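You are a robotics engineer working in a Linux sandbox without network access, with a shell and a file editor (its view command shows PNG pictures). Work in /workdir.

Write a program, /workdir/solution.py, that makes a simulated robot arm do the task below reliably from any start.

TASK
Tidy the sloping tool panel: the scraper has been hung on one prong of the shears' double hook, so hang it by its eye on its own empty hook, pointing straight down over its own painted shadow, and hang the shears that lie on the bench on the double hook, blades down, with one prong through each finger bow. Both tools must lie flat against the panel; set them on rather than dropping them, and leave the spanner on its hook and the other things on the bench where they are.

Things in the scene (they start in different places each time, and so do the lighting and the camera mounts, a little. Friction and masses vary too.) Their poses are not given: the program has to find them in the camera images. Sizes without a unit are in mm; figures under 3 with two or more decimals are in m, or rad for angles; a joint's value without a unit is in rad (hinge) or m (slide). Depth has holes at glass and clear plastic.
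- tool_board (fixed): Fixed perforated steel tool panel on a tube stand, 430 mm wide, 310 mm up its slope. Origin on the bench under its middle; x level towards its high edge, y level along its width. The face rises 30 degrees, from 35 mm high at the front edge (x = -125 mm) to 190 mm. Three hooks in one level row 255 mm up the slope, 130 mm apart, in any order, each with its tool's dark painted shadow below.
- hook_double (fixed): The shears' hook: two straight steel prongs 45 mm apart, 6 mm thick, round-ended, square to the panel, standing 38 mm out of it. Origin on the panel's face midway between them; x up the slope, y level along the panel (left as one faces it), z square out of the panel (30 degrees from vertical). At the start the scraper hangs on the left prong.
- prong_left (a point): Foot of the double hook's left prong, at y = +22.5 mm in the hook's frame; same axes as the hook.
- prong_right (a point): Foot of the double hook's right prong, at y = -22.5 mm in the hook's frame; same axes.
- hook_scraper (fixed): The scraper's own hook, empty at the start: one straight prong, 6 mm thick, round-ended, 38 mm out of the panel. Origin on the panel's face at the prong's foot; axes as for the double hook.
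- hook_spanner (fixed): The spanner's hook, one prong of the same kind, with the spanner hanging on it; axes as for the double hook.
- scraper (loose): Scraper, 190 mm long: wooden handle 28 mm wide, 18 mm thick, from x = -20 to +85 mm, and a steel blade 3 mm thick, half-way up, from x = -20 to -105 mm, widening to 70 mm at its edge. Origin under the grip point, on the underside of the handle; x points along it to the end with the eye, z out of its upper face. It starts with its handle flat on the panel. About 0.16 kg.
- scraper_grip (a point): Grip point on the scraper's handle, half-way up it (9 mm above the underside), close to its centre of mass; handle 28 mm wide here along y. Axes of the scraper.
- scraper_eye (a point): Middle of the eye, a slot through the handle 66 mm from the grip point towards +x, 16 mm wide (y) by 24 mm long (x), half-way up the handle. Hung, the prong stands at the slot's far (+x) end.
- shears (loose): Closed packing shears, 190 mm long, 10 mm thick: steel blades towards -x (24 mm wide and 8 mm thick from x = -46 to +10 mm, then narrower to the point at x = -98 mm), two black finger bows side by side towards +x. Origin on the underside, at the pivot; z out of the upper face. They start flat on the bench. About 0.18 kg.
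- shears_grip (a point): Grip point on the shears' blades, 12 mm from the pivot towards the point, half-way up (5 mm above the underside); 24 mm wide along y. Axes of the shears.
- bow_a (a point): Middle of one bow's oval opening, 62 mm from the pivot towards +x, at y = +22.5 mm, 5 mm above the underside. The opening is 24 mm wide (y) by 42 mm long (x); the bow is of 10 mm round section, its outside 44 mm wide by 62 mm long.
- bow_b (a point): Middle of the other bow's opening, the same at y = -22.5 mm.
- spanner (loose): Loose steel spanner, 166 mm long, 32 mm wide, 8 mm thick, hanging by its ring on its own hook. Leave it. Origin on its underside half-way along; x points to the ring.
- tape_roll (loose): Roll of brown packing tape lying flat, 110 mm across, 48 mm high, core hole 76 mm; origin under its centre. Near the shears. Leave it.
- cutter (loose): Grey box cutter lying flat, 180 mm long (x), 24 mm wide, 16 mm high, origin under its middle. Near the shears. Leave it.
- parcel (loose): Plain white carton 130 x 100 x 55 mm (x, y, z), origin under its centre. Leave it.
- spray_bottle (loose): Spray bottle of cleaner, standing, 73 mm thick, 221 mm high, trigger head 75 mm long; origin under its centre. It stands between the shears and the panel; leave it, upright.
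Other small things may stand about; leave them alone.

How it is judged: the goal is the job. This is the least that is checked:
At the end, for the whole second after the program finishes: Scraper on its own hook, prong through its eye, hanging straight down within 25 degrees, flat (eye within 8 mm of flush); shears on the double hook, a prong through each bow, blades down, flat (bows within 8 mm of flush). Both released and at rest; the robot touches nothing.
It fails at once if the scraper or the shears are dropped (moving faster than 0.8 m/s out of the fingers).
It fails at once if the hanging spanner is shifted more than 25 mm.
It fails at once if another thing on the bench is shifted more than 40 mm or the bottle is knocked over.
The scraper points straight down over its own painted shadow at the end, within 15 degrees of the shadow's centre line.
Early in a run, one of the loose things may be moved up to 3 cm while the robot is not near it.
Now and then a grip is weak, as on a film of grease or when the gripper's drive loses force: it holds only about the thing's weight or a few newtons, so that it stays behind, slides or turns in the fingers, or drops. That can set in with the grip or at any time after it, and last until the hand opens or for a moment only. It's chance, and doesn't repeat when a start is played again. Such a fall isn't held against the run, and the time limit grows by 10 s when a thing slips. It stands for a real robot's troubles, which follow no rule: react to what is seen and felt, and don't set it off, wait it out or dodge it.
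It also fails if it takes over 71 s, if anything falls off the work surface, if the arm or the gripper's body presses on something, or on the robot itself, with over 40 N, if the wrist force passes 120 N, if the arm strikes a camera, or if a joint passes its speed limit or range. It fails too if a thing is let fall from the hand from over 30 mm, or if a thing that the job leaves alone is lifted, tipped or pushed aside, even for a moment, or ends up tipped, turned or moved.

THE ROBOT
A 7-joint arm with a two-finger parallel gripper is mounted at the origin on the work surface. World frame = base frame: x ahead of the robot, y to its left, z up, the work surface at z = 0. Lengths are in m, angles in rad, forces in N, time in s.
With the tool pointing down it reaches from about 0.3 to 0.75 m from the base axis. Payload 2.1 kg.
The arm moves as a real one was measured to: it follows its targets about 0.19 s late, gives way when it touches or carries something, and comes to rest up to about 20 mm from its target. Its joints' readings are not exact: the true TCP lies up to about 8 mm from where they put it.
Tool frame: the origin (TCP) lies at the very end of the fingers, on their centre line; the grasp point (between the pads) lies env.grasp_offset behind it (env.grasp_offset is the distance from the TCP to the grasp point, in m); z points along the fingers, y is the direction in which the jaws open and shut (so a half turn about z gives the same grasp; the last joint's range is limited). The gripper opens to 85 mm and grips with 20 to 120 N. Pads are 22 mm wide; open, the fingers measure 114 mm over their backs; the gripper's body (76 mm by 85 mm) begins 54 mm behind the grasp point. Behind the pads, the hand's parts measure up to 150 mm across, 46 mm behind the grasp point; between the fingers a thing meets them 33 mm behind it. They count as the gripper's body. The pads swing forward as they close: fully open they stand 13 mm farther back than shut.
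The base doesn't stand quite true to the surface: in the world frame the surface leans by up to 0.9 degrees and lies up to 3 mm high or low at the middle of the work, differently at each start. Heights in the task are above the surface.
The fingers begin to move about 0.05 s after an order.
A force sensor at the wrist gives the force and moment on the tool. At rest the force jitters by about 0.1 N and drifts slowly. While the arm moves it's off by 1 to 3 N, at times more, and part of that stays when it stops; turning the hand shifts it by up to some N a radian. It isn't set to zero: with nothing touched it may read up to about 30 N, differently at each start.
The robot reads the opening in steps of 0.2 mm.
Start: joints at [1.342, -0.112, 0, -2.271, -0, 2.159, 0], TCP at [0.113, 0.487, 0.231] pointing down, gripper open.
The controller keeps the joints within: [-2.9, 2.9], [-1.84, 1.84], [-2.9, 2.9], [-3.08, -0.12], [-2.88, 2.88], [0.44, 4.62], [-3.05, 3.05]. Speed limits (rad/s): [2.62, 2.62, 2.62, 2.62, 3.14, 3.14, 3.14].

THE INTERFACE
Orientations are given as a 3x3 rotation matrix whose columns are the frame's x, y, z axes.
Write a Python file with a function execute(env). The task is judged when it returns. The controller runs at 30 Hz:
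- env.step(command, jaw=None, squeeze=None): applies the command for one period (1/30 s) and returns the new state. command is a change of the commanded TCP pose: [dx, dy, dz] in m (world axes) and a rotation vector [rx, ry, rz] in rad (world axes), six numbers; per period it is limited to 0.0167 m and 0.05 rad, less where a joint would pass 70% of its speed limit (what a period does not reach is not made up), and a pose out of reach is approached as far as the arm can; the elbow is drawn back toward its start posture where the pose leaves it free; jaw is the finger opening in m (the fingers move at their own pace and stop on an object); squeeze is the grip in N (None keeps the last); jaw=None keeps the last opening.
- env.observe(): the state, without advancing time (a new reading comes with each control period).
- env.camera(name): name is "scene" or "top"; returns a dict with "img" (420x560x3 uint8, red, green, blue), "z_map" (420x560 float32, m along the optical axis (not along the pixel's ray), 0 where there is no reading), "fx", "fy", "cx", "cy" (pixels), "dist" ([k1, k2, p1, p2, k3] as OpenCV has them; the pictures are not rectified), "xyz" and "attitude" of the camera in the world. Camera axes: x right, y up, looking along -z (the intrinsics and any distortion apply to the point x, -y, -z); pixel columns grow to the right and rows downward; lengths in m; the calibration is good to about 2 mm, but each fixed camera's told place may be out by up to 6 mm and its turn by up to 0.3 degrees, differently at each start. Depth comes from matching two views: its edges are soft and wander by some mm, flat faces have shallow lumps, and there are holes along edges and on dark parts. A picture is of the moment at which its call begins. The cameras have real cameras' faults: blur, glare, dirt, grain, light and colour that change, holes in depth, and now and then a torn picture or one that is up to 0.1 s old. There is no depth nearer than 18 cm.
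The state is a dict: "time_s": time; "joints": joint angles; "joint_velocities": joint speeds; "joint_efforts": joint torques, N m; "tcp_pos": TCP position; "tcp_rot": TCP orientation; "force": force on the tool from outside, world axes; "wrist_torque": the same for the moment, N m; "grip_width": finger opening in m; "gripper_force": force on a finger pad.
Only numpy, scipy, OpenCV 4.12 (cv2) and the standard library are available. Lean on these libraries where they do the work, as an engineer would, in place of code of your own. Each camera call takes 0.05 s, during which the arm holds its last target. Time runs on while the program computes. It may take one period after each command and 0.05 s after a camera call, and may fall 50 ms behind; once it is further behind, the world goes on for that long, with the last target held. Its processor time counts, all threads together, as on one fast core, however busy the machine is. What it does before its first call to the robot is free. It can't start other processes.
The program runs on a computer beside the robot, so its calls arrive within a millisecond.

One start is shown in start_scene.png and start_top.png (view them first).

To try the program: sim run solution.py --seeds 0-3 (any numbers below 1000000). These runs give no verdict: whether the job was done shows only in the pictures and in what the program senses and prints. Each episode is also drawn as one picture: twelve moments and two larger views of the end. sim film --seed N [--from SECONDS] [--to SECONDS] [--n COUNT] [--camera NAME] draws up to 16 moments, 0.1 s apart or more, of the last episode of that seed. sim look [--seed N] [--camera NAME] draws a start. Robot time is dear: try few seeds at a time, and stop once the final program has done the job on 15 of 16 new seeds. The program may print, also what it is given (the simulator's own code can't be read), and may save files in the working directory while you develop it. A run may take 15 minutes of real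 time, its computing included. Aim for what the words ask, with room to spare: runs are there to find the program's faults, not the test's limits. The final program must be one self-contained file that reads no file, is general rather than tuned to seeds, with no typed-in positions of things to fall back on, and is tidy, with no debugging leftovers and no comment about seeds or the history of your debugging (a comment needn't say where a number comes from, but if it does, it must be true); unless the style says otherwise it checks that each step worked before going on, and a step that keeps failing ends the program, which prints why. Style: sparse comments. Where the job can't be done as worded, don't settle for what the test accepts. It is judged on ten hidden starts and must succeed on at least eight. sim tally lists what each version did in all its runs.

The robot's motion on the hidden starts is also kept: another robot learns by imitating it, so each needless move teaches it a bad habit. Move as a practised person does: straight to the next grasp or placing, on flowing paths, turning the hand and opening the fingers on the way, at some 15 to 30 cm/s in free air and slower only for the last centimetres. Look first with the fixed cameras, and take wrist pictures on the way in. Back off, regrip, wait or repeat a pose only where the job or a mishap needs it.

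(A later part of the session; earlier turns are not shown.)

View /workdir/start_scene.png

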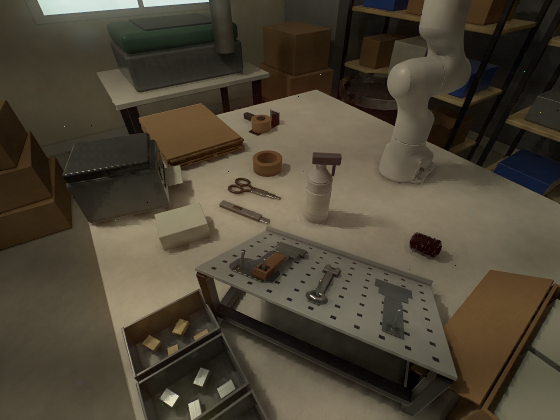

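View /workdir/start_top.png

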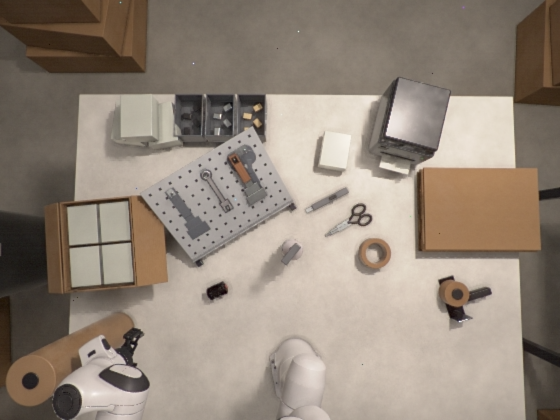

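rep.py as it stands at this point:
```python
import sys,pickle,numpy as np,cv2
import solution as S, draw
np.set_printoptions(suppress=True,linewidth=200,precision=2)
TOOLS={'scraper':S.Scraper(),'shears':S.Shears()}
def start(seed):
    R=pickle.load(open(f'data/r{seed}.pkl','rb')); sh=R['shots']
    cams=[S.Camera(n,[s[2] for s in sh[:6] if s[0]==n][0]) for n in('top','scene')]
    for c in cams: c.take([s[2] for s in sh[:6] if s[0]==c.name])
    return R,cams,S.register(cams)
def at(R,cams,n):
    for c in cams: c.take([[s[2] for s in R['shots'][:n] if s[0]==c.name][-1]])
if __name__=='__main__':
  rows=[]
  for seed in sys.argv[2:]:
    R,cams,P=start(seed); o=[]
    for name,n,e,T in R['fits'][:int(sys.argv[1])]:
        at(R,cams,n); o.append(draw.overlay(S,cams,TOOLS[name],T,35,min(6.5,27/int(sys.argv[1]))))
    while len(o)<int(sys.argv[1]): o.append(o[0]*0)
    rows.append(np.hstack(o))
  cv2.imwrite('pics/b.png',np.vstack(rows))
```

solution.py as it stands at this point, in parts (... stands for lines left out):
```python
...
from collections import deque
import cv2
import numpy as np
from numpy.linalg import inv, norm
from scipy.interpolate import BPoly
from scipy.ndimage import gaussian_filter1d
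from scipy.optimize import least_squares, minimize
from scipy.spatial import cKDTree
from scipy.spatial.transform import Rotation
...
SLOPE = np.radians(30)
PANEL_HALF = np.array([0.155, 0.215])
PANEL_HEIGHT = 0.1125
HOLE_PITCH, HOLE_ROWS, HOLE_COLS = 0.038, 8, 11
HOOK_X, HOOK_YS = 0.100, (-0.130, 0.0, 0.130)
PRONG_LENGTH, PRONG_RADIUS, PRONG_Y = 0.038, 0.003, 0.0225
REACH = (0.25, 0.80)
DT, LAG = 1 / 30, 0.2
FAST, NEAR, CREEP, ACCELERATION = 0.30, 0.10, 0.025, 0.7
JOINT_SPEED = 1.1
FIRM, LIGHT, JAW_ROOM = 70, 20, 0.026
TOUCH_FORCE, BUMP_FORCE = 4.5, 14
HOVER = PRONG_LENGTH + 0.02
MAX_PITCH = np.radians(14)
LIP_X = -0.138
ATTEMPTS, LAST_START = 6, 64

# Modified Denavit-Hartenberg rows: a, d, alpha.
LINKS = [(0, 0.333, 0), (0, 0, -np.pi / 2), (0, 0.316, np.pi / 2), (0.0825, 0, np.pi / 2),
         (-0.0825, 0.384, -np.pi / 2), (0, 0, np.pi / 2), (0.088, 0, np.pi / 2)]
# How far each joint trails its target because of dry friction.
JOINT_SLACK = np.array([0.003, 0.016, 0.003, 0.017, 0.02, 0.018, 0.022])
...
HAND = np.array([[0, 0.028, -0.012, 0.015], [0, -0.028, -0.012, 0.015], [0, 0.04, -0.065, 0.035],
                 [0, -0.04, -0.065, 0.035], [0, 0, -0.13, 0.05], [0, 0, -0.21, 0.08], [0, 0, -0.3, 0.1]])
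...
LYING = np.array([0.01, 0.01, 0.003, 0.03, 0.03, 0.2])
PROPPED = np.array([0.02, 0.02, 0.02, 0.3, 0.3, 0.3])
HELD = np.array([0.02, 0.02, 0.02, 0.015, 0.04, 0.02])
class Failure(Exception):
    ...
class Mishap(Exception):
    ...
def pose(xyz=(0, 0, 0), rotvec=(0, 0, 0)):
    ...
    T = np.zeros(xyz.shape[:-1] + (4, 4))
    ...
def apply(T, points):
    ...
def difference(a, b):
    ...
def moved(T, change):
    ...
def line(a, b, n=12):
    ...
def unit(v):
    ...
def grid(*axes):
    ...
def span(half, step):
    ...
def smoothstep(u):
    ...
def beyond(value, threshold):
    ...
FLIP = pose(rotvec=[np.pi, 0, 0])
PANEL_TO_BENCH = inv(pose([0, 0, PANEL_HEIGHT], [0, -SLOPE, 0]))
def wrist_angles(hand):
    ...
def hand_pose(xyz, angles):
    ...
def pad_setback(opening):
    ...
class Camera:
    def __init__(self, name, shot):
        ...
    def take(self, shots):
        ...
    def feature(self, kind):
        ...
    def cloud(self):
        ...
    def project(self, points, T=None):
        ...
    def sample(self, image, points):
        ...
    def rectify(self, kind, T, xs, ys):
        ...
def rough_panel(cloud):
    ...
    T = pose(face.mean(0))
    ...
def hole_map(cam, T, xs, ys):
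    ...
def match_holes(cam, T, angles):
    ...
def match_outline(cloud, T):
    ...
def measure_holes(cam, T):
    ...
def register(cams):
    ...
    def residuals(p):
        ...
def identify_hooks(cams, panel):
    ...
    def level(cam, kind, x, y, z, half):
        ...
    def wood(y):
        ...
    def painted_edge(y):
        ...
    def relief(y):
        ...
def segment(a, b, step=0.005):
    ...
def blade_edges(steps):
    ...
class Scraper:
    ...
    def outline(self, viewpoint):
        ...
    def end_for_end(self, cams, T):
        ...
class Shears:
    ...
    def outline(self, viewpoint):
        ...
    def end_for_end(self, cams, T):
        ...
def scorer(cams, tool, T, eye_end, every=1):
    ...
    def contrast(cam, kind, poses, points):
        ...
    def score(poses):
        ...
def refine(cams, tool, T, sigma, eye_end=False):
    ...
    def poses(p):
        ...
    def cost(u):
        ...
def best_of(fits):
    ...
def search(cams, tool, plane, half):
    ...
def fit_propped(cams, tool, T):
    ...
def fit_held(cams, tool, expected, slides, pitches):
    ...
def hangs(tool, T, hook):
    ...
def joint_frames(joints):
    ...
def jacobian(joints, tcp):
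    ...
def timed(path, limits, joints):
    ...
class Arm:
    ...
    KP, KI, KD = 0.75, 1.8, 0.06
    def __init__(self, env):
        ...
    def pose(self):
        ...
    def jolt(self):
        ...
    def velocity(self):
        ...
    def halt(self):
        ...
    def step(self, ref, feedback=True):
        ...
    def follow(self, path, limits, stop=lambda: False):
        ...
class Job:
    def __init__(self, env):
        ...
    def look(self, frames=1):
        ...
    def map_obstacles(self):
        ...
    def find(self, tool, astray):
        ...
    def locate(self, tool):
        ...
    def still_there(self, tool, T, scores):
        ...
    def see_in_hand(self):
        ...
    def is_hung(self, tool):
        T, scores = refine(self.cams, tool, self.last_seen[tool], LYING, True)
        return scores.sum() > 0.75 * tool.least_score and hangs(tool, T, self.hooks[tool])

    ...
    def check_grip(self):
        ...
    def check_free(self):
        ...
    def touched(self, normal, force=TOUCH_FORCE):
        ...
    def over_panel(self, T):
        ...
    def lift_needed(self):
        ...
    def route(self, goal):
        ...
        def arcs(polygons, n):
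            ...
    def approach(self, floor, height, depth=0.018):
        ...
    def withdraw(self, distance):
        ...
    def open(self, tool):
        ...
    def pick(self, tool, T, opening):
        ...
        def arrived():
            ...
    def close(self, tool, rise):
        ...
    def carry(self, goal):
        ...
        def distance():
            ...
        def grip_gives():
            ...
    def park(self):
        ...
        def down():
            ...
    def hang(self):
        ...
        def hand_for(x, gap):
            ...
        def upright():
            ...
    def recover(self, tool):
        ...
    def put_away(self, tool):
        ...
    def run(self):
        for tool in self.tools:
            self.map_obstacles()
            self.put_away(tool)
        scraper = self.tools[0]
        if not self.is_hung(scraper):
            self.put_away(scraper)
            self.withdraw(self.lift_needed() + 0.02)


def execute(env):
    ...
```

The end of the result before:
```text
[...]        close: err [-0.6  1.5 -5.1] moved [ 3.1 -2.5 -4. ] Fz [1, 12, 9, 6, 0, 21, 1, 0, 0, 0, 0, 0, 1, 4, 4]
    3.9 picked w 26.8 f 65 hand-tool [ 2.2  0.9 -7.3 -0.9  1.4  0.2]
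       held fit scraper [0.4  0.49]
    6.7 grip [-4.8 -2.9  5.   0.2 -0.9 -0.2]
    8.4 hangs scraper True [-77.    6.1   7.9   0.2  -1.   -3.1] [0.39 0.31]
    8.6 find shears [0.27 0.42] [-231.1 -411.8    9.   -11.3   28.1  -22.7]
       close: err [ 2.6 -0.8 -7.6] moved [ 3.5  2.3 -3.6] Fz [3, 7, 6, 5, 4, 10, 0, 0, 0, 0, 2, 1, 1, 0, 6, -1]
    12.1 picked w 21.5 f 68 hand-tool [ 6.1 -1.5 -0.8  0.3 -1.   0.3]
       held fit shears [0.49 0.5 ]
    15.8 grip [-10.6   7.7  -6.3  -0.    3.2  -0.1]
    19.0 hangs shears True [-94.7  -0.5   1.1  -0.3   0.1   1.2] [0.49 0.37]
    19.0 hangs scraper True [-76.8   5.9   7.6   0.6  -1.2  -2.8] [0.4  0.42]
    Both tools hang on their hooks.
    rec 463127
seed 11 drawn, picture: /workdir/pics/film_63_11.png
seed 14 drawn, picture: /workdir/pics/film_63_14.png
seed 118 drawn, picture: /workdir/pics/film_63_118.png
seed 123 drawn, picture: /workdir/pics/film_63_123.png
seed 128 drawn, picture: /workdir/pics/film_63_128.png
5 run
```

```bash
cd /workdir; python3 rep.py 5 123 128 11
```

View /workdir/pics/b.png

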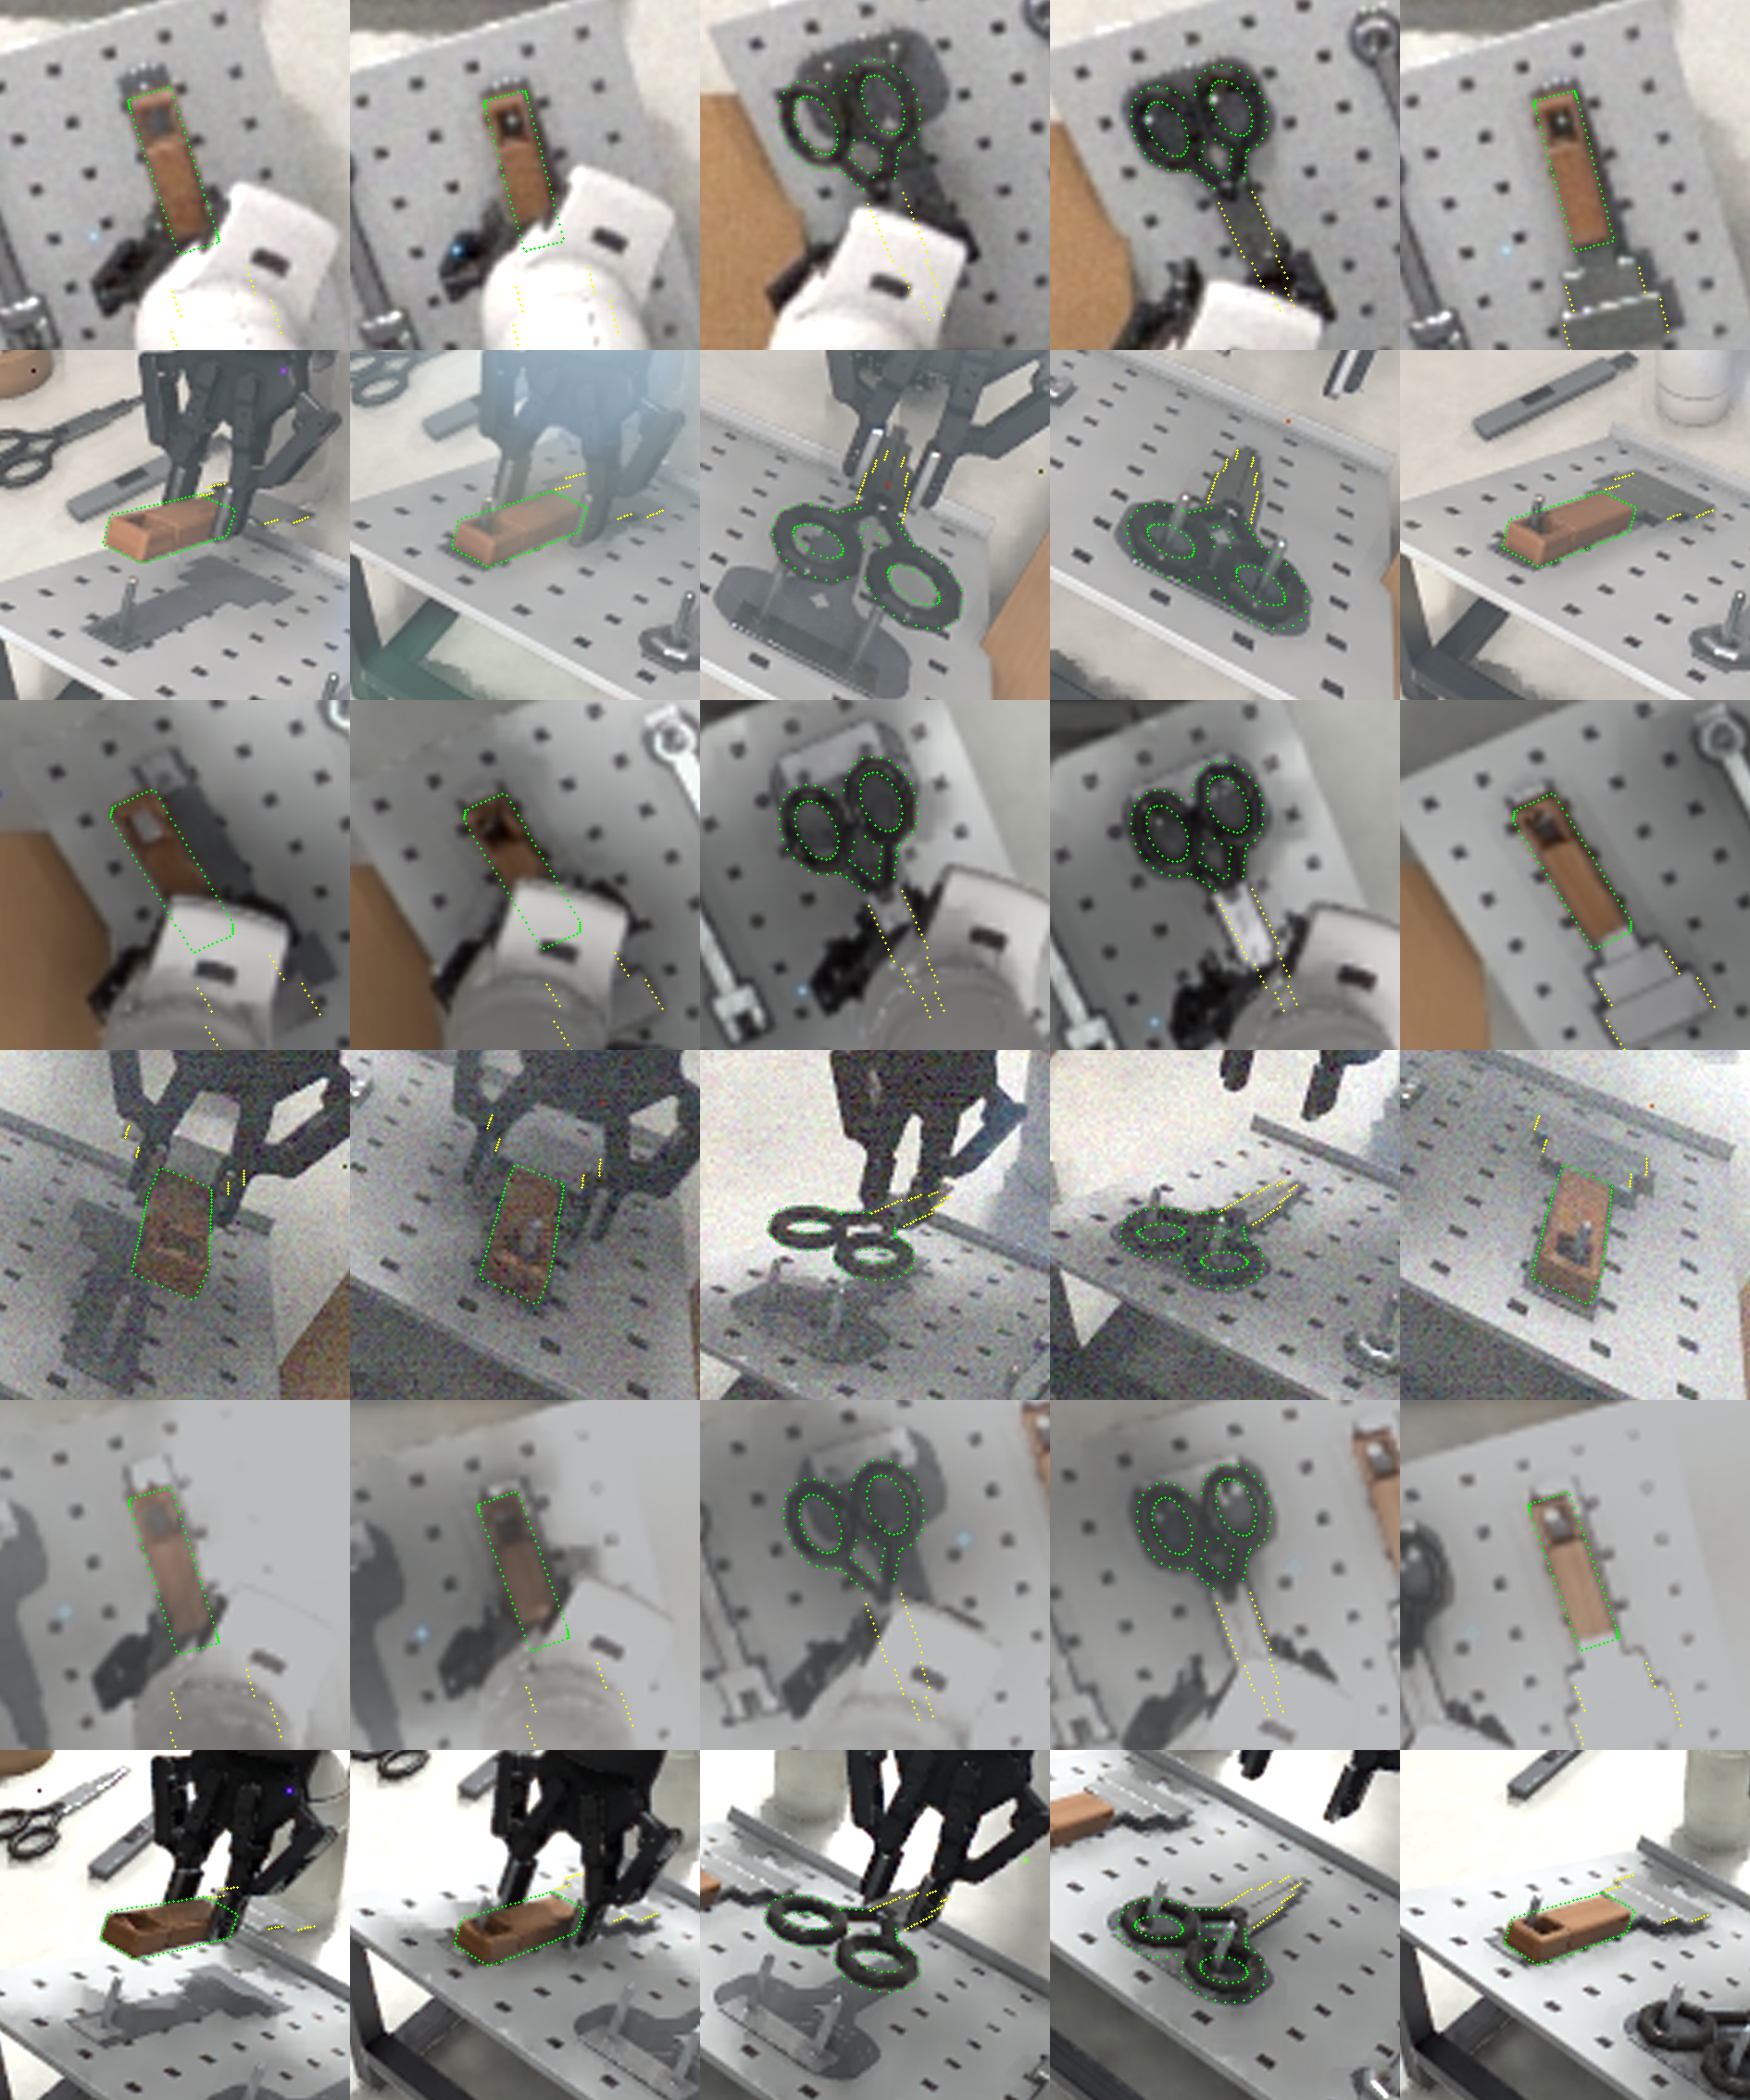

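```bash
cd /workdir; python3 - <<'E'
s=open('solution.py').read()
def rep(a,b):
    global s
    assert s.count(a)==1,(s.count(a),a)
    s=s.replace(a,b)
rep('''        T, scores = refine(self.cams, tool, self.last_seen[tool], LYING, True)
        return scores.sum() > 0.75 * tool.least_score and hangs(tool, T, self.hooks[tool])
''','''        """Check the latest pictures, and fresh ones if those leave doubt."""
        for second_look in (False, True):
            if second_look:
                self.look()
            T, scores = refine(self.cams, tool, self.last_seen[tool], LYING, True)
            if scores.sum() > 0.75 * tool.least_score and hangs(tool, T, self.hooks[tool]):
                return True
        return False
''')
rep('''            self.put_away(scraper)
            self.withdraw(self.lift_needed() + 0.02)
''','''            self.put_away(scraper)
        if self.lift_needed():
            self.withdraw(self.lift_needed() + 0.02)
''')
rep("ATTEMPTS, LAST_START = 6, 64","ATTEMPTS, LAST_START = 6, 62")
open('solution.py','w').write(s)
E
cat solution.py; awk 'length>120{print FILENAME": "FNR}' solution.py
```

```text
"""Move the scraper to its own hook, then hang the shears on the double hook.

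The panel's hole grid ties both cameras to the panel. Each tool is measured again while it is
held over its hook, so the arm's own error drops out, and heights are found by touch.
Poses are 4x4 matrices. A tool's frame lies at its grip point, half-way through its thickness.
"""
from collections import deque

import cv2
import numpy as np
from numpy.linalg import inv, norm
from scipy.interpolate import BPoly
from scipy.ndimage import gaussian_filter1d
from scipy.optimize import least_squares, minimize
from scipy.spatial import cKDTree
from scipy.spatial.transform import Rotation

cv2.setNumThreads(1)

SLOPE = np.radians(30)
PANEL_HALF = np.array([0.155, 0.215])
PANEL_HEIGHT = 0.1125
HOLE_PITCH, HOLE_ROWS, HOLE_COLS = 0.038, 8, 11
HOOK_X, HOOK_YS = 0.100, (-0.130, 0.0, 0.130)
PRONG_LENGTH, PRONG_RADIUS, PRONG_Y = 0.038, 0.003, 0.0225
REACH = (0.25, 0.80)

DT, LAG = 1 / 30, 0.2
FAST, NEAR, CREEP, ACCELERATION = 0.30, 0.10, 0.025, 0.7
JOINT_SPEED = 1.1
FIRM, LIGHT, JAW_ROOM = 70, 20, 0.026
TOUCH_FORCE, BUMP_FORCE = 4.5, 14
HOVER = PRONG_LENGTH + 0.02
MAX_PITCH = np.radians(14)
LIP_X = -0.138
ATTEMPTS, LAST_START = 6, 62

# Modified Denavit-Hartenberg rows: a, d, alpha.
LINKS = [(0, 0.333, 0), (0, 0, -np.pi / 2), (0, 0.316, np.pi / 2), (0.0825, 0, np.pi / 2),
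         (-0.0825, 0.384, -np.pi / 2), (0, 0, np.pi / 2), (0.088, 0, np.pi / 2)]
# How far each joint trails its target because of dry friction.
JOINT_SLACK = np.array([0.003, 0.016, 0.003, 0.017, 0.02, 0.018, 0.022])
# Spheres (x, y, z, radius) that cover the hand, in the TCP frame.
HAND = np.array([[0, 0.028, -0.012, 0.015], [0, -0.028, -0.012, 0.015], [0, 0.04, -0.065, 0.035],
                 [0, -0.04, -0.065, 0.035], [0, 0, -0.13, 0.05], [0, 0, -0.21, 0.08], [0, 0, -0.3, 0.1]])

# Freedom (x, y, z, roll, pitch, yaw) allowed when a tool's pose is fitted.
LYING = np.array([0.01, 0.01, 0.003, 0.03, 0.03, 0.2])
PROPPED = np.array([0.02, 0.02, 0.02, 0.3, 0.3, 0.3])
HELD = np.array([0.02, 0.02, 0.02, 0.015, 0.04, 0.02])


class Failure(Exception):
    """The job cannot go on."""


class Mishap(Exception):
    """A step went wrong and can be tried again."""


# ---------------------------------------------------------------- geometry

def pose(xyz=(0, 0, 0), rotvec=(0, 0, 0)):
    """One pose, or a stack of them if either argument is a stack."""
    xyz, rotvec = np.broadcast_arrays(np.asarray(xyz, float), np.asarray(rotvec, float))
    T = np.zeros(xyz.shape[:-1] + (4, 4))
    T[..., :3, :3] = Rotation.from_rotvec(rotvec.copy()).as_matrix()
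    T[..., :3, 3] = xyz
    T[..., 3, 3] = 1
    return T


def apply(T, points):
    origin = T[:, None, :3, 3] if T.ndim > 2 else T[:3, 3]
    return np.asarray(points) @ np.swapaxes(T[..., :3, :3], -1, -2) + origin


def difference(a, b):
    """Shift and rotation vector, in world axes, from pose a to pose b."""
    turn = Rotation.from_matrix(b[..., :3, :3] @ np.swapaxes(a[..., :3, :3], -1, -2)).as_rotvec()
    return np.concatenate([b[..., :3, 3] - a[..., :3, 3], turn], -1)


def moved(T, change):
    out = pose(rotvec=change[..., 3:]) @ T
    out[..., :3, 3] = T[..., :3, 3] + change[..., :3]
    return out


def line(a, b, n=12):
    return moved(a, np.linspace(0, 1, n)[:, None] * difference(a, b))


def unit(v):
    return v / norm(v, axis=-1, keepdims=True)


def grid(*axes):
    return np.stack(np.meshgrid(*axes, indexing="ij"), -1)


def span(half, step):
    n = round(half / step)
    return np.arange(-n, n + 1) * step


def smoothstep(u):
    u = np.clip(u, 0, 1)
    return u * u * (3 - 2 * u)


def beyond(value, threshold):
    return value - np.clip(value, -threshold, threshold)


FLIP = pose(rotvec=[np.pi, 0, 0])
PANEL_TO_BENCH = inv(pose([0, 0, PANEL_HEIGHT], [0, -SLOPE, 0]))


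def wrist_angles(hand):
    """A hand's lean (two angles) and twist, relative to the arm's heading and within the last joint's range."""
    up = -hand[:3, 2]
    lean = np.cross([0, 0, 1], up) / np.sinc(np.arccos(min(up[2], 1)) / np.pi)
    x = apply(pose(rotvec=-lean), hand[:3, 0])
    heading = np.arctan2(hand[1, 3], hand[0, 3])
    twist = (np.arctan2(x[1], x[0]) - heading + np.pi) % (2 * np.pi) - np.pi
    return np.r_[apply(pose(rotvec=[0, 0, -heading]), lean)[:2], np.clip(twist, -2.85, 2.85)]


def hand_pose(xyz, angles):
    heading = np.arctan2(xyz[..., 1:2], xyz[..., :1]) * [0, 0, 1]
    return pose(xyz, heading) @ pose(rotvec=angles * [1, 1, 0]) @ pose(rotvec=angles * [0, 0, 1]) @ FLIP


def pad_setback(opening):
    """How far the fingertips stand behind the TCP at this opening."""
    link, shut = 0.057, np.radians(-6)
    return link * (np.cos(shut) - np.cos(np.arcsin(opening / 2 / link + np.sin(shut))))


# ---------------------------------------------------------------- cameras and panel

class Camera:
    def __init__(self, name, shot):
        self.name = name
        self.focal = np.array([shot["fx"], shot["fy"]])
        self.centre = np.array([shot["cx"], shot["cy"]])
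        self.dist = np.asarray(shot["dist"], float)
        self.T = pose(shot["xyz"])
        self.T[:3, :3] = shot["attitude"] @ np.diag([1, -1, -1])
        self.depth_scale = 1.0
        self.balance = np.ones(3, np.float32)
        rows, cols = shot["z_map"].shape
        pixels = grid(np.arange(0., rows, 2), np.arange(0., cols, 2))[..., ::-1].reshape(-1, 1, 2)
        K = np.eye(3)
        K[[0, 1], [0, 1]], K[:2, 2] = self.focal, self.centre
        rays = cv2.undistortPoints(pixels, K, self.dist).reshape(-1, 2)
        self.rays = np.c_[rays, np.ones(len(rays))]

    def take(self, shots):
        if len(shots) == 3:
            a, b, c = (s["img"] for s in shots)
            img = np.maximum(np.minimum(a, b), np.minimum(np.maximum(a, b), c))
        else:
            img = shots[-1]["img"]
        self.img = img.astype(np.float32)
        self.depths = [s["z_map"] for s in shots]
        self.maps = {}

    def feature(self, kind):
        if kind not in self.maps:
            r, g, b = cv2.split(cv2.GaussianBlur(self.img, (0, 0), 0.7) * self.balance)
            grey = (r + g + b) / 3
            if kind == "dark":
                self.maps[kind] = -np.log(grey + 0.1)
            else:
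                self.maps[kind] = 1.5 * (r - b) / (grey + 0.3)
        return self.maps[kind]

    def cloud(self):
        z = np.array([d[::2, ::2].ravel() for d in self.depths])
        ok = (z > 0).all(0)
        return apply(self.T, self.rays[ok] * (z.mean(0)[ok, None] * self.depth_scale))

    def project(self, points, T=None):
        c = apply(inv(self.T if T is None else T), points)
        x, y = c[..., 0] / c[..., 2], c[..., 1] / c[..., 2]
        k1, k2, p1, p2, k3 = self.dist
        r = x * x + y * y
        g = 1 + r * (k1 + r * (k2 + r * k3))
        return np.stack([x * g + 2 * p1 * x * y + p2 * (r + 2 * x * x),
                         y * g + 2 * p2 * x * y + p1 * (r + 2 * y * y)], -1) * self.focal + self.centre

    def sample(self, image, points):
        return cv2.remap(image, self.project(points).astype(np.float32), None, cv2.INTER_LINEAR,
                         borderMode=cv2.BORDER_REPLICATE)

    def rectify(self, kind, T, xs, ys):
        return self.sample(self.feature(kind), apply(T, grid(xs, ys, [0.0])[:, :, 0]))


def rough_panel(cloud):
    """The largest face within reach that slopes as the panel does."""
    r = norm(cloud[:, :2], axis=1)
    pts = cloud[(r > REACH[0]) & (r < REACH[1] + 0.1) & (cloud[:, 0] > 0)
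                & (cloud[:, 2] > 0.04) & (cloud[:, 2] < 0.19)]
    yaws = np.radians(np.arange(-90, 91, 2))
    normals = np.c_[-np.sin(SLOPE) * np.cos(yaws), -np.sin(SLOPE) * np.sin(yaws),
                    np.full(len(yaws), np.cos(SLOPE))]
    bins = ((pts[::2] @ normals.T + 1) / 0.008).astype(int)
    votes = np.array([np.bincount(b, minlength=250) for b in bins.T])
    i, k = np.unravel_index(votes.argmax(), votes.shape)
    n, d = normals[i], (k + 0.5) * 0.008 - 1
    for _ in range(5):
        face = pts[abs(pts @ n - d) < 0.007]
        face = face[norm(face - np.median(face, 0), axis=1) < 0.25]
        n = np.linalg.eigh(np.cov(face.T))[1][:, 0]
        n *= np.sign(n[2])
        d = n @ face.mean(0)
    T = pose(face.mean(0))
    y = unit(np.cross(n, [0, 0, 1]))
    T[:3, :3] = np.c_[np.cross(y, n), y, n]
    return T


def hole_map(cam, T, xs, ys):
    dark = cam.rectify("dark", T, xs, ys)
    return cv2.GaussianBlur(dark, (0, 0), 1.2) - cv2.GaussianBlur(dark, (0, 0), 4)


def match_holes(cam, T, angles):
    """Turn the panel in its plane, and shift it by up to half a pitch, so that the holes match."""
    res = 0.002
    n = round(HOLE_PITCH / res)
    template = np.zeros((HOLE_ROWS * n, HOLE_COLS * n), np.float32)
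    template[n // 2::n, n // 2::n] = 1
    template = cv2.GaussianBlur(template, (0, 0), 1.5)
    template -= template.mean()
    xs, ys = (span(h + HOLE_PITCH, res) for h in PANEL_HALF)
    holes = np.clip(hole_map(cam, T, xs, ys), -0.1, 0.1)
    found = []
    for a in angles:
        M = cv2.getRotationMatrix2D((len(ys) // 2, len(xs) // 2), -np.degrees(a), 1)
        _, score, _, (j, i) = cv2.minMaxLoc(cv2.matchTemplate(
            cv2.warpAffine(holes, M, holes.shape[::-1]), template, cv2.TM_CCORR))
        centre = [xs[i] + (HOLE_ROWS * n - 1) * res / 2, ys[j] + (HOLE_COLS * n - 1) * res / 2, 0]
        centre -= np.round(np.divide(centre, HOLE_PITCH)) * HOLE_PITCH
        found.append((score, T @ pose(rotvec=[0, 0, a]) @ pose(centre)))
    return max(found, key=lambda f: f[0])[1]


def match_outline(cloud, T):
    """Shift the panel by whole hole pitches so that it covers most of the face seen in depth."""
    local = apply(inv(T), cloud)
    face = local[(abs(local[:, 2]) < 0.007) & (cloud[:, 2] > 0.025)]
    shifts = grid(span(2, 1), span(2, 1), [0]).reshape(-1, 3) * HOLE_PITCH
    return T @ pose(max(shifts, key=lambda d: (abs(face - d)[:, :2] < PANEL_HALF).all(1).sum()))


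def measure_holes(cam, T):
    """Panel coordinates and pixels of the holes that no tool or painted shadow covers."""
    res = 0.002
    xs, ys = (span(h + 0.01, res) for h in PANEL_HALF)
    holes = hole_map(cam, T, xs, ys)
    window = grid(np.arange(-5, 6), np.arange(-5, 6))
    model, seen = [], []
    for x, y in grid(np.arange(HOLE_ROWS) - (HOLE_ROWS - 1) / 2,
                     np.arange(HOLE_COLS) - (HOLE_COLS - 1) / 2).reshape(-1, 2) * HOLE_PITCH:
        if abs(x) < 0.12 and min(abs(y - h) for h in HOOK_YS) < 0.03:
            continue
        i, j = abs(xs - x).argmin(), abs(ys - y).argmin()
        patch = holes[i - 5:i + 6, j - 5:j + 6]
        if patch.max() > 0.03:
            w = np.maximum(patch - 0.4 * patch.max(), 0)
            dx, dy = res * np.tensordot(w, window) / w.sum()
            model.append([x, y, 0])
            seen.append([xs[i] + dx, ys[j] + dy, 0])
    if len(model) < 25:
        raise Failure(f"the {cam.name} camera shows too few of the panel's holes")
    return np.array(model), cam.project(apply(T, seen))


def register(cams):
    """Find the panel, and correct both cameras so that they agree on it and on the bench."""
    clouds = [cam.cloud() for cam in cams]
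    panel = match_outline(clouds[0], match_holes(cams[0], rough_panel(clouds[0]), np.radians(span(4.5, 1.5))))
    data = []
    for cam, cloud in zip(cams, clouds):
        local = apply(inv(panel), cloud)
        height = np.median(local[(abs(local) < [0.13, 0.18, 0.025]).all(1), 2])
        T = match_holes(cam, panel @ pose([0, 0, height]), np.radians(span(1, 1)))
        for _ in range(2):
            model, pixels = measure_holes(cam, T)
            fit = least_squares(lambda p: (cam.project(apply(T @ pose(p[:3], p[3:]), model)) - pixels).ravel(),
                                np.zeros(6), loss="cauchy", f_scale=0.3, x_scale="jac", ftol=1e-3)
            T = T @ pose(fit.x[:3], fit.x[3:])
        if np.median(abs(fit.fun)) > 0.4:
            raise Failure(f"the panel's holes do not fit in the {cam.name} camera")
        on_panel, on_bench = apply(inv(T), cloud), apply(inv(T @ PANEL_TO_BENCH), cloud)
        face = cloud[(abs(on_panel) < [0.13, 0.2, 0.008]).all(1)]
        bench = cloud[(abs(on_bench[:, 2]) < 0.015) & (norm(cloud[:, :2], axis=1) < REACH[1])
                      & (cloud[:, 0] > 0.15)]
        data.append((model, pixels, *(apply(inv(cam.T), p[::max(1, len(p) // 400)]) for p in (face, bench))))

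    camera_sigma = np.tile([0.0035] * 3 + [0.0025] * 3 + [0.005], 2)

    def residuals(p):
        T = panel @ pose(p[:3], p[3:6])
        to_bench = inv(T @ PANEL_TO_BENCH)
        errors = []
        for cam, c, (model, pixels, face, bench) in zip(cams, p[6:].reshape(2, -1), data):
            C = cam.T @ pose(c[:3], c[3:6])
            errors += [(cam.project(apply(T, model), C) - pixels).ravel() / 0.15,
                       apply(inv(T) @ C, face * (1 + c[6]))[:, 2] / 0.005,
                       apply(to_bench @ C, bench * (1 + c[6]))[:, 2] / 0.005]
        errors = np.concatenate(errors)
        return np.r_[errors / (1 + errors ** 2) ** 0.25, p[6:] / camera_sigma,
                     apply(to_bench, [np.mean(REACH), 0, 0])[2] / 0.0025]

    p = least_squares(residuals, np.zeros(20), x_scale="jac", ftol=1e-4, max_nfev=12).x
    if abs(p[6:] / camera_sigma).max() > 3.5:
        raise Failure("the cameras disagree about the panel")
    panel = panel @ pose(p[:3], p[3:6])
    face = apply(panel, grid(span(0.13, 0.01), span(0.2, 0.01), [0.0])[:, :, 0])
    for cam, c in zip(cams, p[6:].reshape(2, -1)):
        cam.T, cam.depth_scale = cam.T @ pose(c[:3], c[3:6]), 1 + c[6]
        cam.balance = 1 / np.median(cam.sample(cam.img, face), axis=(0, 1))
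        cam.maps = {}
    return panel


def identify_hooks(cams, panel):
    """The double hook has the wooden handle on it. The scraper's has the painted blade and no spanner."""
    def level(cam, kind, x, y, z, half):
        return np.median(cam.rectify(kind, panel @ pose([x, y, z]), *(span(h, 0.002) for h in half)))

    def wood(y):
        return max(np.mean([level(cam, "wood", 0.04, y + PRONG_Y + d, 0.018, (0.024, 0.008)) for cam in cams])
                   for d in span(0.02, 0.01))

    def painted_edge(y):
        return max(level(cam, "dark", -0.078, y, 0, (0.002, 0.03)) - level(cam, "dark", -0.090, y, 0, (0.002, 0.03))
                   for cam in cams)

    def relief(y):
        side = abs(local[:, 1] - y)
        return local[side < 0.007, 2].mean() - local[(side > 0.025) & (side < 0.05), 2].mean()

    local = apply(inv(panel), np.vstack([cam.cloud() for cam in cams]))
    local = local[(abs(local - [0.015, 0, 0]) < [0.055, 0.2, 0.015]).all(1)]
    double = max(HOOK_YS, key=wood)
    evidence = {y: painted_edge(y) / 0.3 - relief(y) / 0.005 for y in HOOK_YS if y != double}
    if wood(double) < 0.15 or np.ptp(list(evidence.values())) < 0.5:
        raise Failure("the hooks cannot be told apart")
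    return panel @ pose([HOOK_X, max(evidence, key=evidence.get), 0]), panel @ pose([HOOK_X, double, 0])
< truncated lines 356-690 >
...np.vstack([cam.cloud() for cam in self.cams])
        height = apply(inv(self.bench), points)[:, 2]
        points = points[(height > 0.025) & (height < 0.45) & (norm(points[:, :2], axis=1) < 0.9)]
        joints = np.r_[[[0, 0, 0]], joint_frames(self.arm.state["joints"])[:, :3, 3], [self.arm.pose[:3, 3]]]
        robot = cKDTree(np.linspace(joints[:-1], joints[1:], 10).reshape(-1, 3))
        points = np.r_[self.clutter, points[np.isinf(robot.query(points, distance_upper_bound=0.14)[0])]]
        cells = np.round(points / 0.012) @ [1, 1e3, 1e6]
        self.clutter = points[np.unique(cells, return_index=True)[1]]
        self.obstacles = cKDTree(self.clutter)

    def find(self, tool, astray):
        """The tool's pose and scores in the latest pictures. One gone astray may lie anywhere, even tilted."""
        places = [(self.panel, PANEL_HALF), (self.bench, (0.33, 0.6))]
        if not astray:
            return best_of(search(self.cams, tool, *places[0 if tool.starts_on_panel else 1]))
        fits = [fit for place in places for fit in search(self.cams, tool, *place)]
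        flat = best_of(fits)
        likely = [flat] + sorted(fits, key=lambda fit: -fit[1][0])[:3]
        propped = best_of([fit_propped(self.cams, tool, T) for T, _ in likely])
        return propped if propped[1].sum() > 1.15 * flat[1].sum() else flat

    def locate(self, tool):
        astray = tool in self.last_seen
        T, scores = self.find(tool, astray)
        if scores.sum() < tool.least_score * (1.3 if astray else 1) or astray and scores[0] < 0.12:
            print(f"{self.arm.state['time_s']:.1f} s: no clear view of the {tool.name}; moving the arm aside.")
            self.arm.follow(*self.route(self.lookout), self.check_free)
            self.look(3)
            T, scores = self.find(tool, True)
            if scores.sum() < tool.least_score * 0.85:
                raise Failure(f"the {tool.name} cannot be found")
        self.last_seen[tool] = T
        return T

    def still_there(self, tool, T, scores):
        for cam, before in reversed(list(zip(self.cams, scores))):
            cam.take([self.env.camera(cam.name)])
            if scorer([cam], tool, T, True)(T[None])[0, 0] > 0.55 * before:
                return True
        return False

    def see_in_hand(self):
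        """Measure where the held tool is relative to the TCP as the arm reports it."""
        tool = self.held
        self.look()
        self.arm.step(self.arm.ref)
        hand = self.arm.pose
        T, scores = fit_held(self.cams, tool, hand @ self.grip, 0.016, [0.0])
        if scores.sum() < 1.5 * tool.least_score:
            self.look()
            hand = self.arm.pose
            straight = fit_held(self.cams, tool, hand @ self.grip, 0.032, [0.0])
            turned = fit_held(self.cams, tool, hand @ self.grip, 0.024, np.radians(span(56, 8)))
            T, scores = turned if turned[1].sum() > 1.1 * straight[1].sum() else straight
        self.check_grip()
        if scores.sum() < 0.85 * tool.least_score:
            return False
        self.grip = inv(hand) @ T
        return True

    def is_hung(self, tool):
        """Check the latest pictures, and fresh ones if those leave doubt."""
        for second_look in (False, True):
            if second_look:
                self.look()
            T, scores = refine(self.cams, tool, self.last_seen[tool], LYING, True)
            if scores.sum() > 0.75 * tool.least_score and hangs(tool, T, self.hooks[tool]):
                return True
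        return False

    # Feeling

    def check_grip(self):
        if self.held and self.arm.state["grip_width"] < 0.006:
            raise Mishap(f"the {self.held.name} slipped out of the fingers")

    def check_free(self):
        self.check_grip()
        if norm(self.arm.jolt) > BUMP_FORCE:
            raise Mishap("something is in the way")

    def touched(self, normal, force=TOUCH_FORCE):
        self.check_grip()
        return self.arm.jolt @ normal > force or norm(self.arm.jolt) > BUMP_FORCE

    # Moving

    def over_panel(self, T):
        return (abs(apply(inv(self.panel), T[:3, 3])[:2]) < PANEL_HALF).all()

    def lift_needed(self):
        """How far the hand must back out to be clear of the prongs or of what lies on the bench."""
        surface, clear = (self.panel, PRONG_LENGTH + 0.012) if self.over_panel(self.arm.ref) else (self.bench, 0.03)
        return max(0.0, clear - apply(inv(surface), self.arm.ref[:3, 3])[2])

    def route(self, goal):
        """Straight out, then the shortest arc that clears everything and arrives along the fingers."""
        start = self.arm.ref
        out = start @ pose([0, 0, -self.lift_needed()])
        a, b = out[:3, 3], goal[:3, 3]
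        spheres = HAND
        if self.held:
            outline = grid(np.linspace(*self.held.ends, 4), [-0.025, 0.025], [0.0]).reshape(-1, 3)
            spheres = np.r_[HAND, np.c_[apply(self.grip, outline), np.full(len(outline), 0.012)]]
        side = np.cross(b - a, [0, 0, 1]) / max(norm(b - a), 1e-6)
        scale = min(1.0, norm(b - a) / 0.3)
        polygons = np.array([[a, a - h * start[:3, 2], (a + b) / 2 + [0, 0, rise] + bow * side, b - h * goal[:3, 2], b]
                             for h in scale * np.array([0.06, 0.12])
                             for rise in scale * np.array([0.04, 0.12, 0.22, 0.36])
                             for bow in scale * span(0.24, 0.12)])
        first, last = wrist_angles(out), wrist_angles(goal)

        def arcs(polygons, n):
            u = np.linspace(0, 1, n)
            xyz = BPoly(np.swapaxes(polygons, 0, 1)[:, None], [0, 1])(u)
            angles = first + np.outer(smoothstep((u - 0.03) / 0.87), last - first)
            poses = hand_pose(xyz.reshape(-1, 3), np.repeat(angles, len(polygons), 0))
            return poses.reshape(n, -1, 4, 4)

        trials = arcs(polygons, 20)
        centres = apply(trials.reshape(-1, 4, 4), spheres[:, :3]).reshape(20, len(polygons), -1, 3)
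        gap = np.minimum(self.obstacles.query(centres, distance_upper_bound=0.15)[0],
                         apply(inv(self.bench), centres)[..., 2]) - spheres[:, 3]
        length = norm(np.diff(trials[..., :3, 3], axis=0), axis=2).sum(0)
        cost = length + 150 * (np.maximum(0.045 - gap.min(2), 0) ** 2).sum(0)
        return (np.r_[line(start, out), arcs(polygons[[cost.argmin()]], 70)[:, 0]],
                np.r_[np.full(12, 1.5 * NEAR), np.full(70, FAST)])

    def approach(self, floor, height, depth=0.018):
        """A route that ends in a slow straight push through the expected point of touch."""
        above, slow, deepest = (floor @ pose([0, 0, -h]) for h in (height, 0.007, -depth))
        path, limits = self.route(above)
        return (np.r_[path, line(above, slow), line(slow, deepest)],
                np.r_[limits, np.linspace(1.7 * NEAR, 1.5 * CREEP, 12), np.full(12, CREEP)])

    def withdraw(self, distance):
        self.arm.follow(line(self.arm.ref, self.arm.ref @ pose([0, 0, -distance]), 30), FAST)

    def open(self, tool):
        arm = self.arm
        self.held, self.misses = None, 0
        arm.jaw, arm.squeeze = tool.width + JAW_ROOM, FIRM
        for _ in range(30):
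            arm.step(arm.ref, feedback=False)
            if arm.state["grip_width"] > arm.jaw - 0.012:
                arm.halt()
                return
        raise Failure("the fingers do not open")

    # Steps

    def pick(self, tool, T, opening):
        arm = self.arm
        scores = scorer(self.cams, tool, T, True)(T[None])[:, 0]
        support = max((self.panel, self.bench), key=lambda S: S[:3, 2] @ T[:3, 2])
        flat = support[:3, 2] @ T[:3, 2] > np.cos(np.radians(7))
        normal = (support if flat else T)[:3, 2]
        floor = moved(T, np.r_[0, 0, 0, np.cross(T[:3, 2], normal)]) @ pose([0, 0, -tool.half]) @ FLIP
        floor = hand_pose(floor[:3, 3], wrist_angles(floor))
        arm.jaw = opening
        checked = False

        def arrived():
            nonlocal checked
            if not checked and norm(arm.ref[:3, 3] - floor[:3, 3]) < 0.06:
                checked = True
                if not self.still_there(tool, T, scores):
                    raise Mishap(f"the {tool.name} moved")
            if norm(arm.state["tcp_pos"] - floor[:3, 3]) > 0.035:
                return self.check_free()
            return self.touched(normal)

        arm.follow(*self.approach(floor, 0.05, 0.018 if flat else 0.008), arrived)
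        if (arm.pose[:3, 3] - floor[:3, 3]) @ normal > 0.012:
            raise Mishap(f"the fingers met something on the way to the {tool.name}")
        self.close(tool, 0.7 * (pad_setback(opening) - pad_setback(tool.width)))

    def close(self, tool, rise):
        """The pads swing forward as they close, so the hand rises with them and yields to what it feels."""
        arm = self.arm
        opening = arm.jaw
        start, unloaded, give = arm.ref, arm.state["force"] - arm.jolt, np.zeros(3)
        for i in range(36):
            gap = opening - 0.003 * max(i - 3, 0)
            arm.jaw = gap if gap > tool.width - 0.006 else 0.0
            if i > 2:
                load = (arm.state["force"] - unloaded) @ start[:3, :3]
                give += DT * np.array([0, 0.0015, 0.001]) * np.clip(beyond(load, 4), -10, 10)
            arm.step(start @ pose(give - [0, 0, rise * smoothstep((i + 1) / 6)]))
            if arm.jaw == 0 and arm.state["gripper_force"] > 0.7 * FIRM or gap < tool.width - 0.027:
                break
        if abs(arm.state["grip_width"] - tool.width) > 0.008:
            raise Mishap(f"the fingers did not close on the {tool.name}")
        self.held, self.grip, self.picked_at = tool, FLIP @ pose([0, 0, tool.half - 0.001]), arm.pose

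    def carry(self, goal):
        """Take the tool to the goal; if the grip gives way while it is lifted, set it back and grip anew."""
        arm, tool = self.arm, self.held
        way_back = 0.025 if self.over_panel(self.picked_at) else 0.08

        def distance():
            return norm(arm.state["tcp_pos"] - self.picked_at[:3, 3])

        def grip_gives():
            self.check_free()
            return arm.state["gripper_force"] < 0.5 * FIRM and distance() < way_back

        for _ in range(ATTEMPTS):
            if not arm.follow(*self.route(goal), grip_gives):
                return
            print(f"{arm.state['time_s']:.1f} s: the grip on the {tool.name} went weak; gripping again.")
            origin = self.picked_at
            above = origin @ pose([0, 0, -min(distance(), 0.025)])
            arm.follow(np.r_[line(arm.ref, above), line(above, origin)], np.geomspace(FAST, CREEP, 24),
                       lambda: self.touched(-origin[:3, 2]))
            self.open(tool)
            arm.follow(line(arm.ref, origin), 2 * CREEP, lambda: self.touched(-origin[:3, 2]))
            self.close(tool, 0)
        self.open(tool)
        raise Failure(f"the fingers keep losing their grip on the {tool.name}")

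    def park(self):
        """Press the tool flat below its hook, its tip at the panel's lip, and let go for a new grip."""
        arm, tool = self.arm, self.held
        slide = apply(inv(self.grip), [0, 0, 0])[0]
        spot = self.hooks[tool] @ pose([LIP_X - HOOK_X - tool.ends[0], 0, tool.half])
        floor = spot @ pose([slide, 0, -tool.half]) @ FLIP

        def down():
            if norm(arm.state["tcp_pos"] - floor[:3, 3]) < 0.09 and arm.jolt @ spot[:3, 2] > TOUCH_FORCE / 2:
                arm.squeeze = LIGHT
            return self.touched(spot[:3, 2], 2.5 * TOUCH_FORCE)

        self.withdraw(0.03)
        arm.follow(*self.approach(floor, 0.09), down)
        if (arm.pose[:3, 3] - floor[:3, 3]) @ spot[:3, 2] > 0.022:
            arm.squeeze = FIRM
            raise Mishap(f"the {tool.name} could not be laid on the panel")
        self.last_seen[tool] = spot
        self.open(tool)

    def hang(self):
        arm, tool = self.arm, self.held
        hook = self.hooks[tool]
        normal = hook[:3, 2]
        seated = tool.eye_x + tool.eye_half[0] - PRONG_RADIUS - 0.0015
        entering = (tool.eye_x + seated) / 2 - 0.003

        def hand_for(x, gap):
            return hook @ pose([-x, 0, tool.half + gap]) @ inv(self.grip)

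        def upright():
            return -self.grip[2, 2] > np.cos(MAX_PITCH)

        if upright():
            self.carry(hand_for(entering, HOVER))
        if self.misses > 1 or not (self.see_in_hand() and upright()):
            self.park()
            raise Mishap(f"the {tool.name} sat badly in the fingers")
        gaps = np.linspace(HOVER, -0.012, 50)
        path = np.array([hand_for(entering + (seated - entering) * smoothstep((0.028 - g) / 0.024), g) for g in gaps])
        path = moved(path, np.outer(smoothstep((gaps - PRONG_LENGTH - 0.006) / 0.014), difference(path[0], arm.ref)))
        limits = np.interp(gaps, [0.004, 0.016, 0.028, 0.036], [CREEP, 0.08, 0.08, 0.06])
        arm.follow(path, limits, lambda: self.touched(normal))
        gap = (arm.pose[:3, 3] - hand_for(seated, 0)[:3, 3]) @ normal
        if gap > 0.015:
            self.misses += 1
            raise Mishap(f"the {tool.name} stopped {gap * 1000:.0f} mm short of the panel")
        self.last_seen[tool] = arm.pose @ self.grip
        self.open(tool)

    def recover(self, tool):
        self.arm.halt()
        if not self.held or self.arm.state["grip_width"] < 0.006:
            self.open(tool)
        self.withdraw(self.lift_needed() + 0.02)
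        self.look()

    def put_away(self, tool):
        for attempt in range(ATTEMPTS):
            if self.arm.state["time_s"] > LAST_START:
                raise Failure(f"no time is left for the {tool.name}")
            try:
                if not self.held:
                    T = self.locate(tool)
                    if hangs(tool, T, self.hooks[tool]):
                        return
                    self.pick(tool, T, tool.width + JAW_ROOM + 0.005 * max(0, min(attempt - 1, 3)))
                self.hang()
                if tool is self.tools[-1]:
                    self.withdraw(0.08)
                self.look()
                if self.is_hung(tool):
                    return
                raise Mishap(f"the {tool.name} did not end up flat on the hook")
            except Mishap as mishap:
                print(f"{self.arm.state['time_s']:.1f} s: {mishap}; trying again.")
                self.recover(tool)
        raise Failure(f"{ATTEMPTS} tries did not hang the {tool.name}")

    def run(self):
        for tool in self.tools:
            self.map_obstacles()
            self.put_away(tool)
        scraper = self.tools[0]
        if not self.is_hung(scraper):
            self.put_away(scraper)
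        if self.lift_needed():
            self.withdraw(self.lift_needed() + 0.02)


def execute(env):
    try:
        Job(env).run()
        print("Both tools hang on their hooks.")
    except Failure as failure:
        print(f"Stopped: {failure}.")
```

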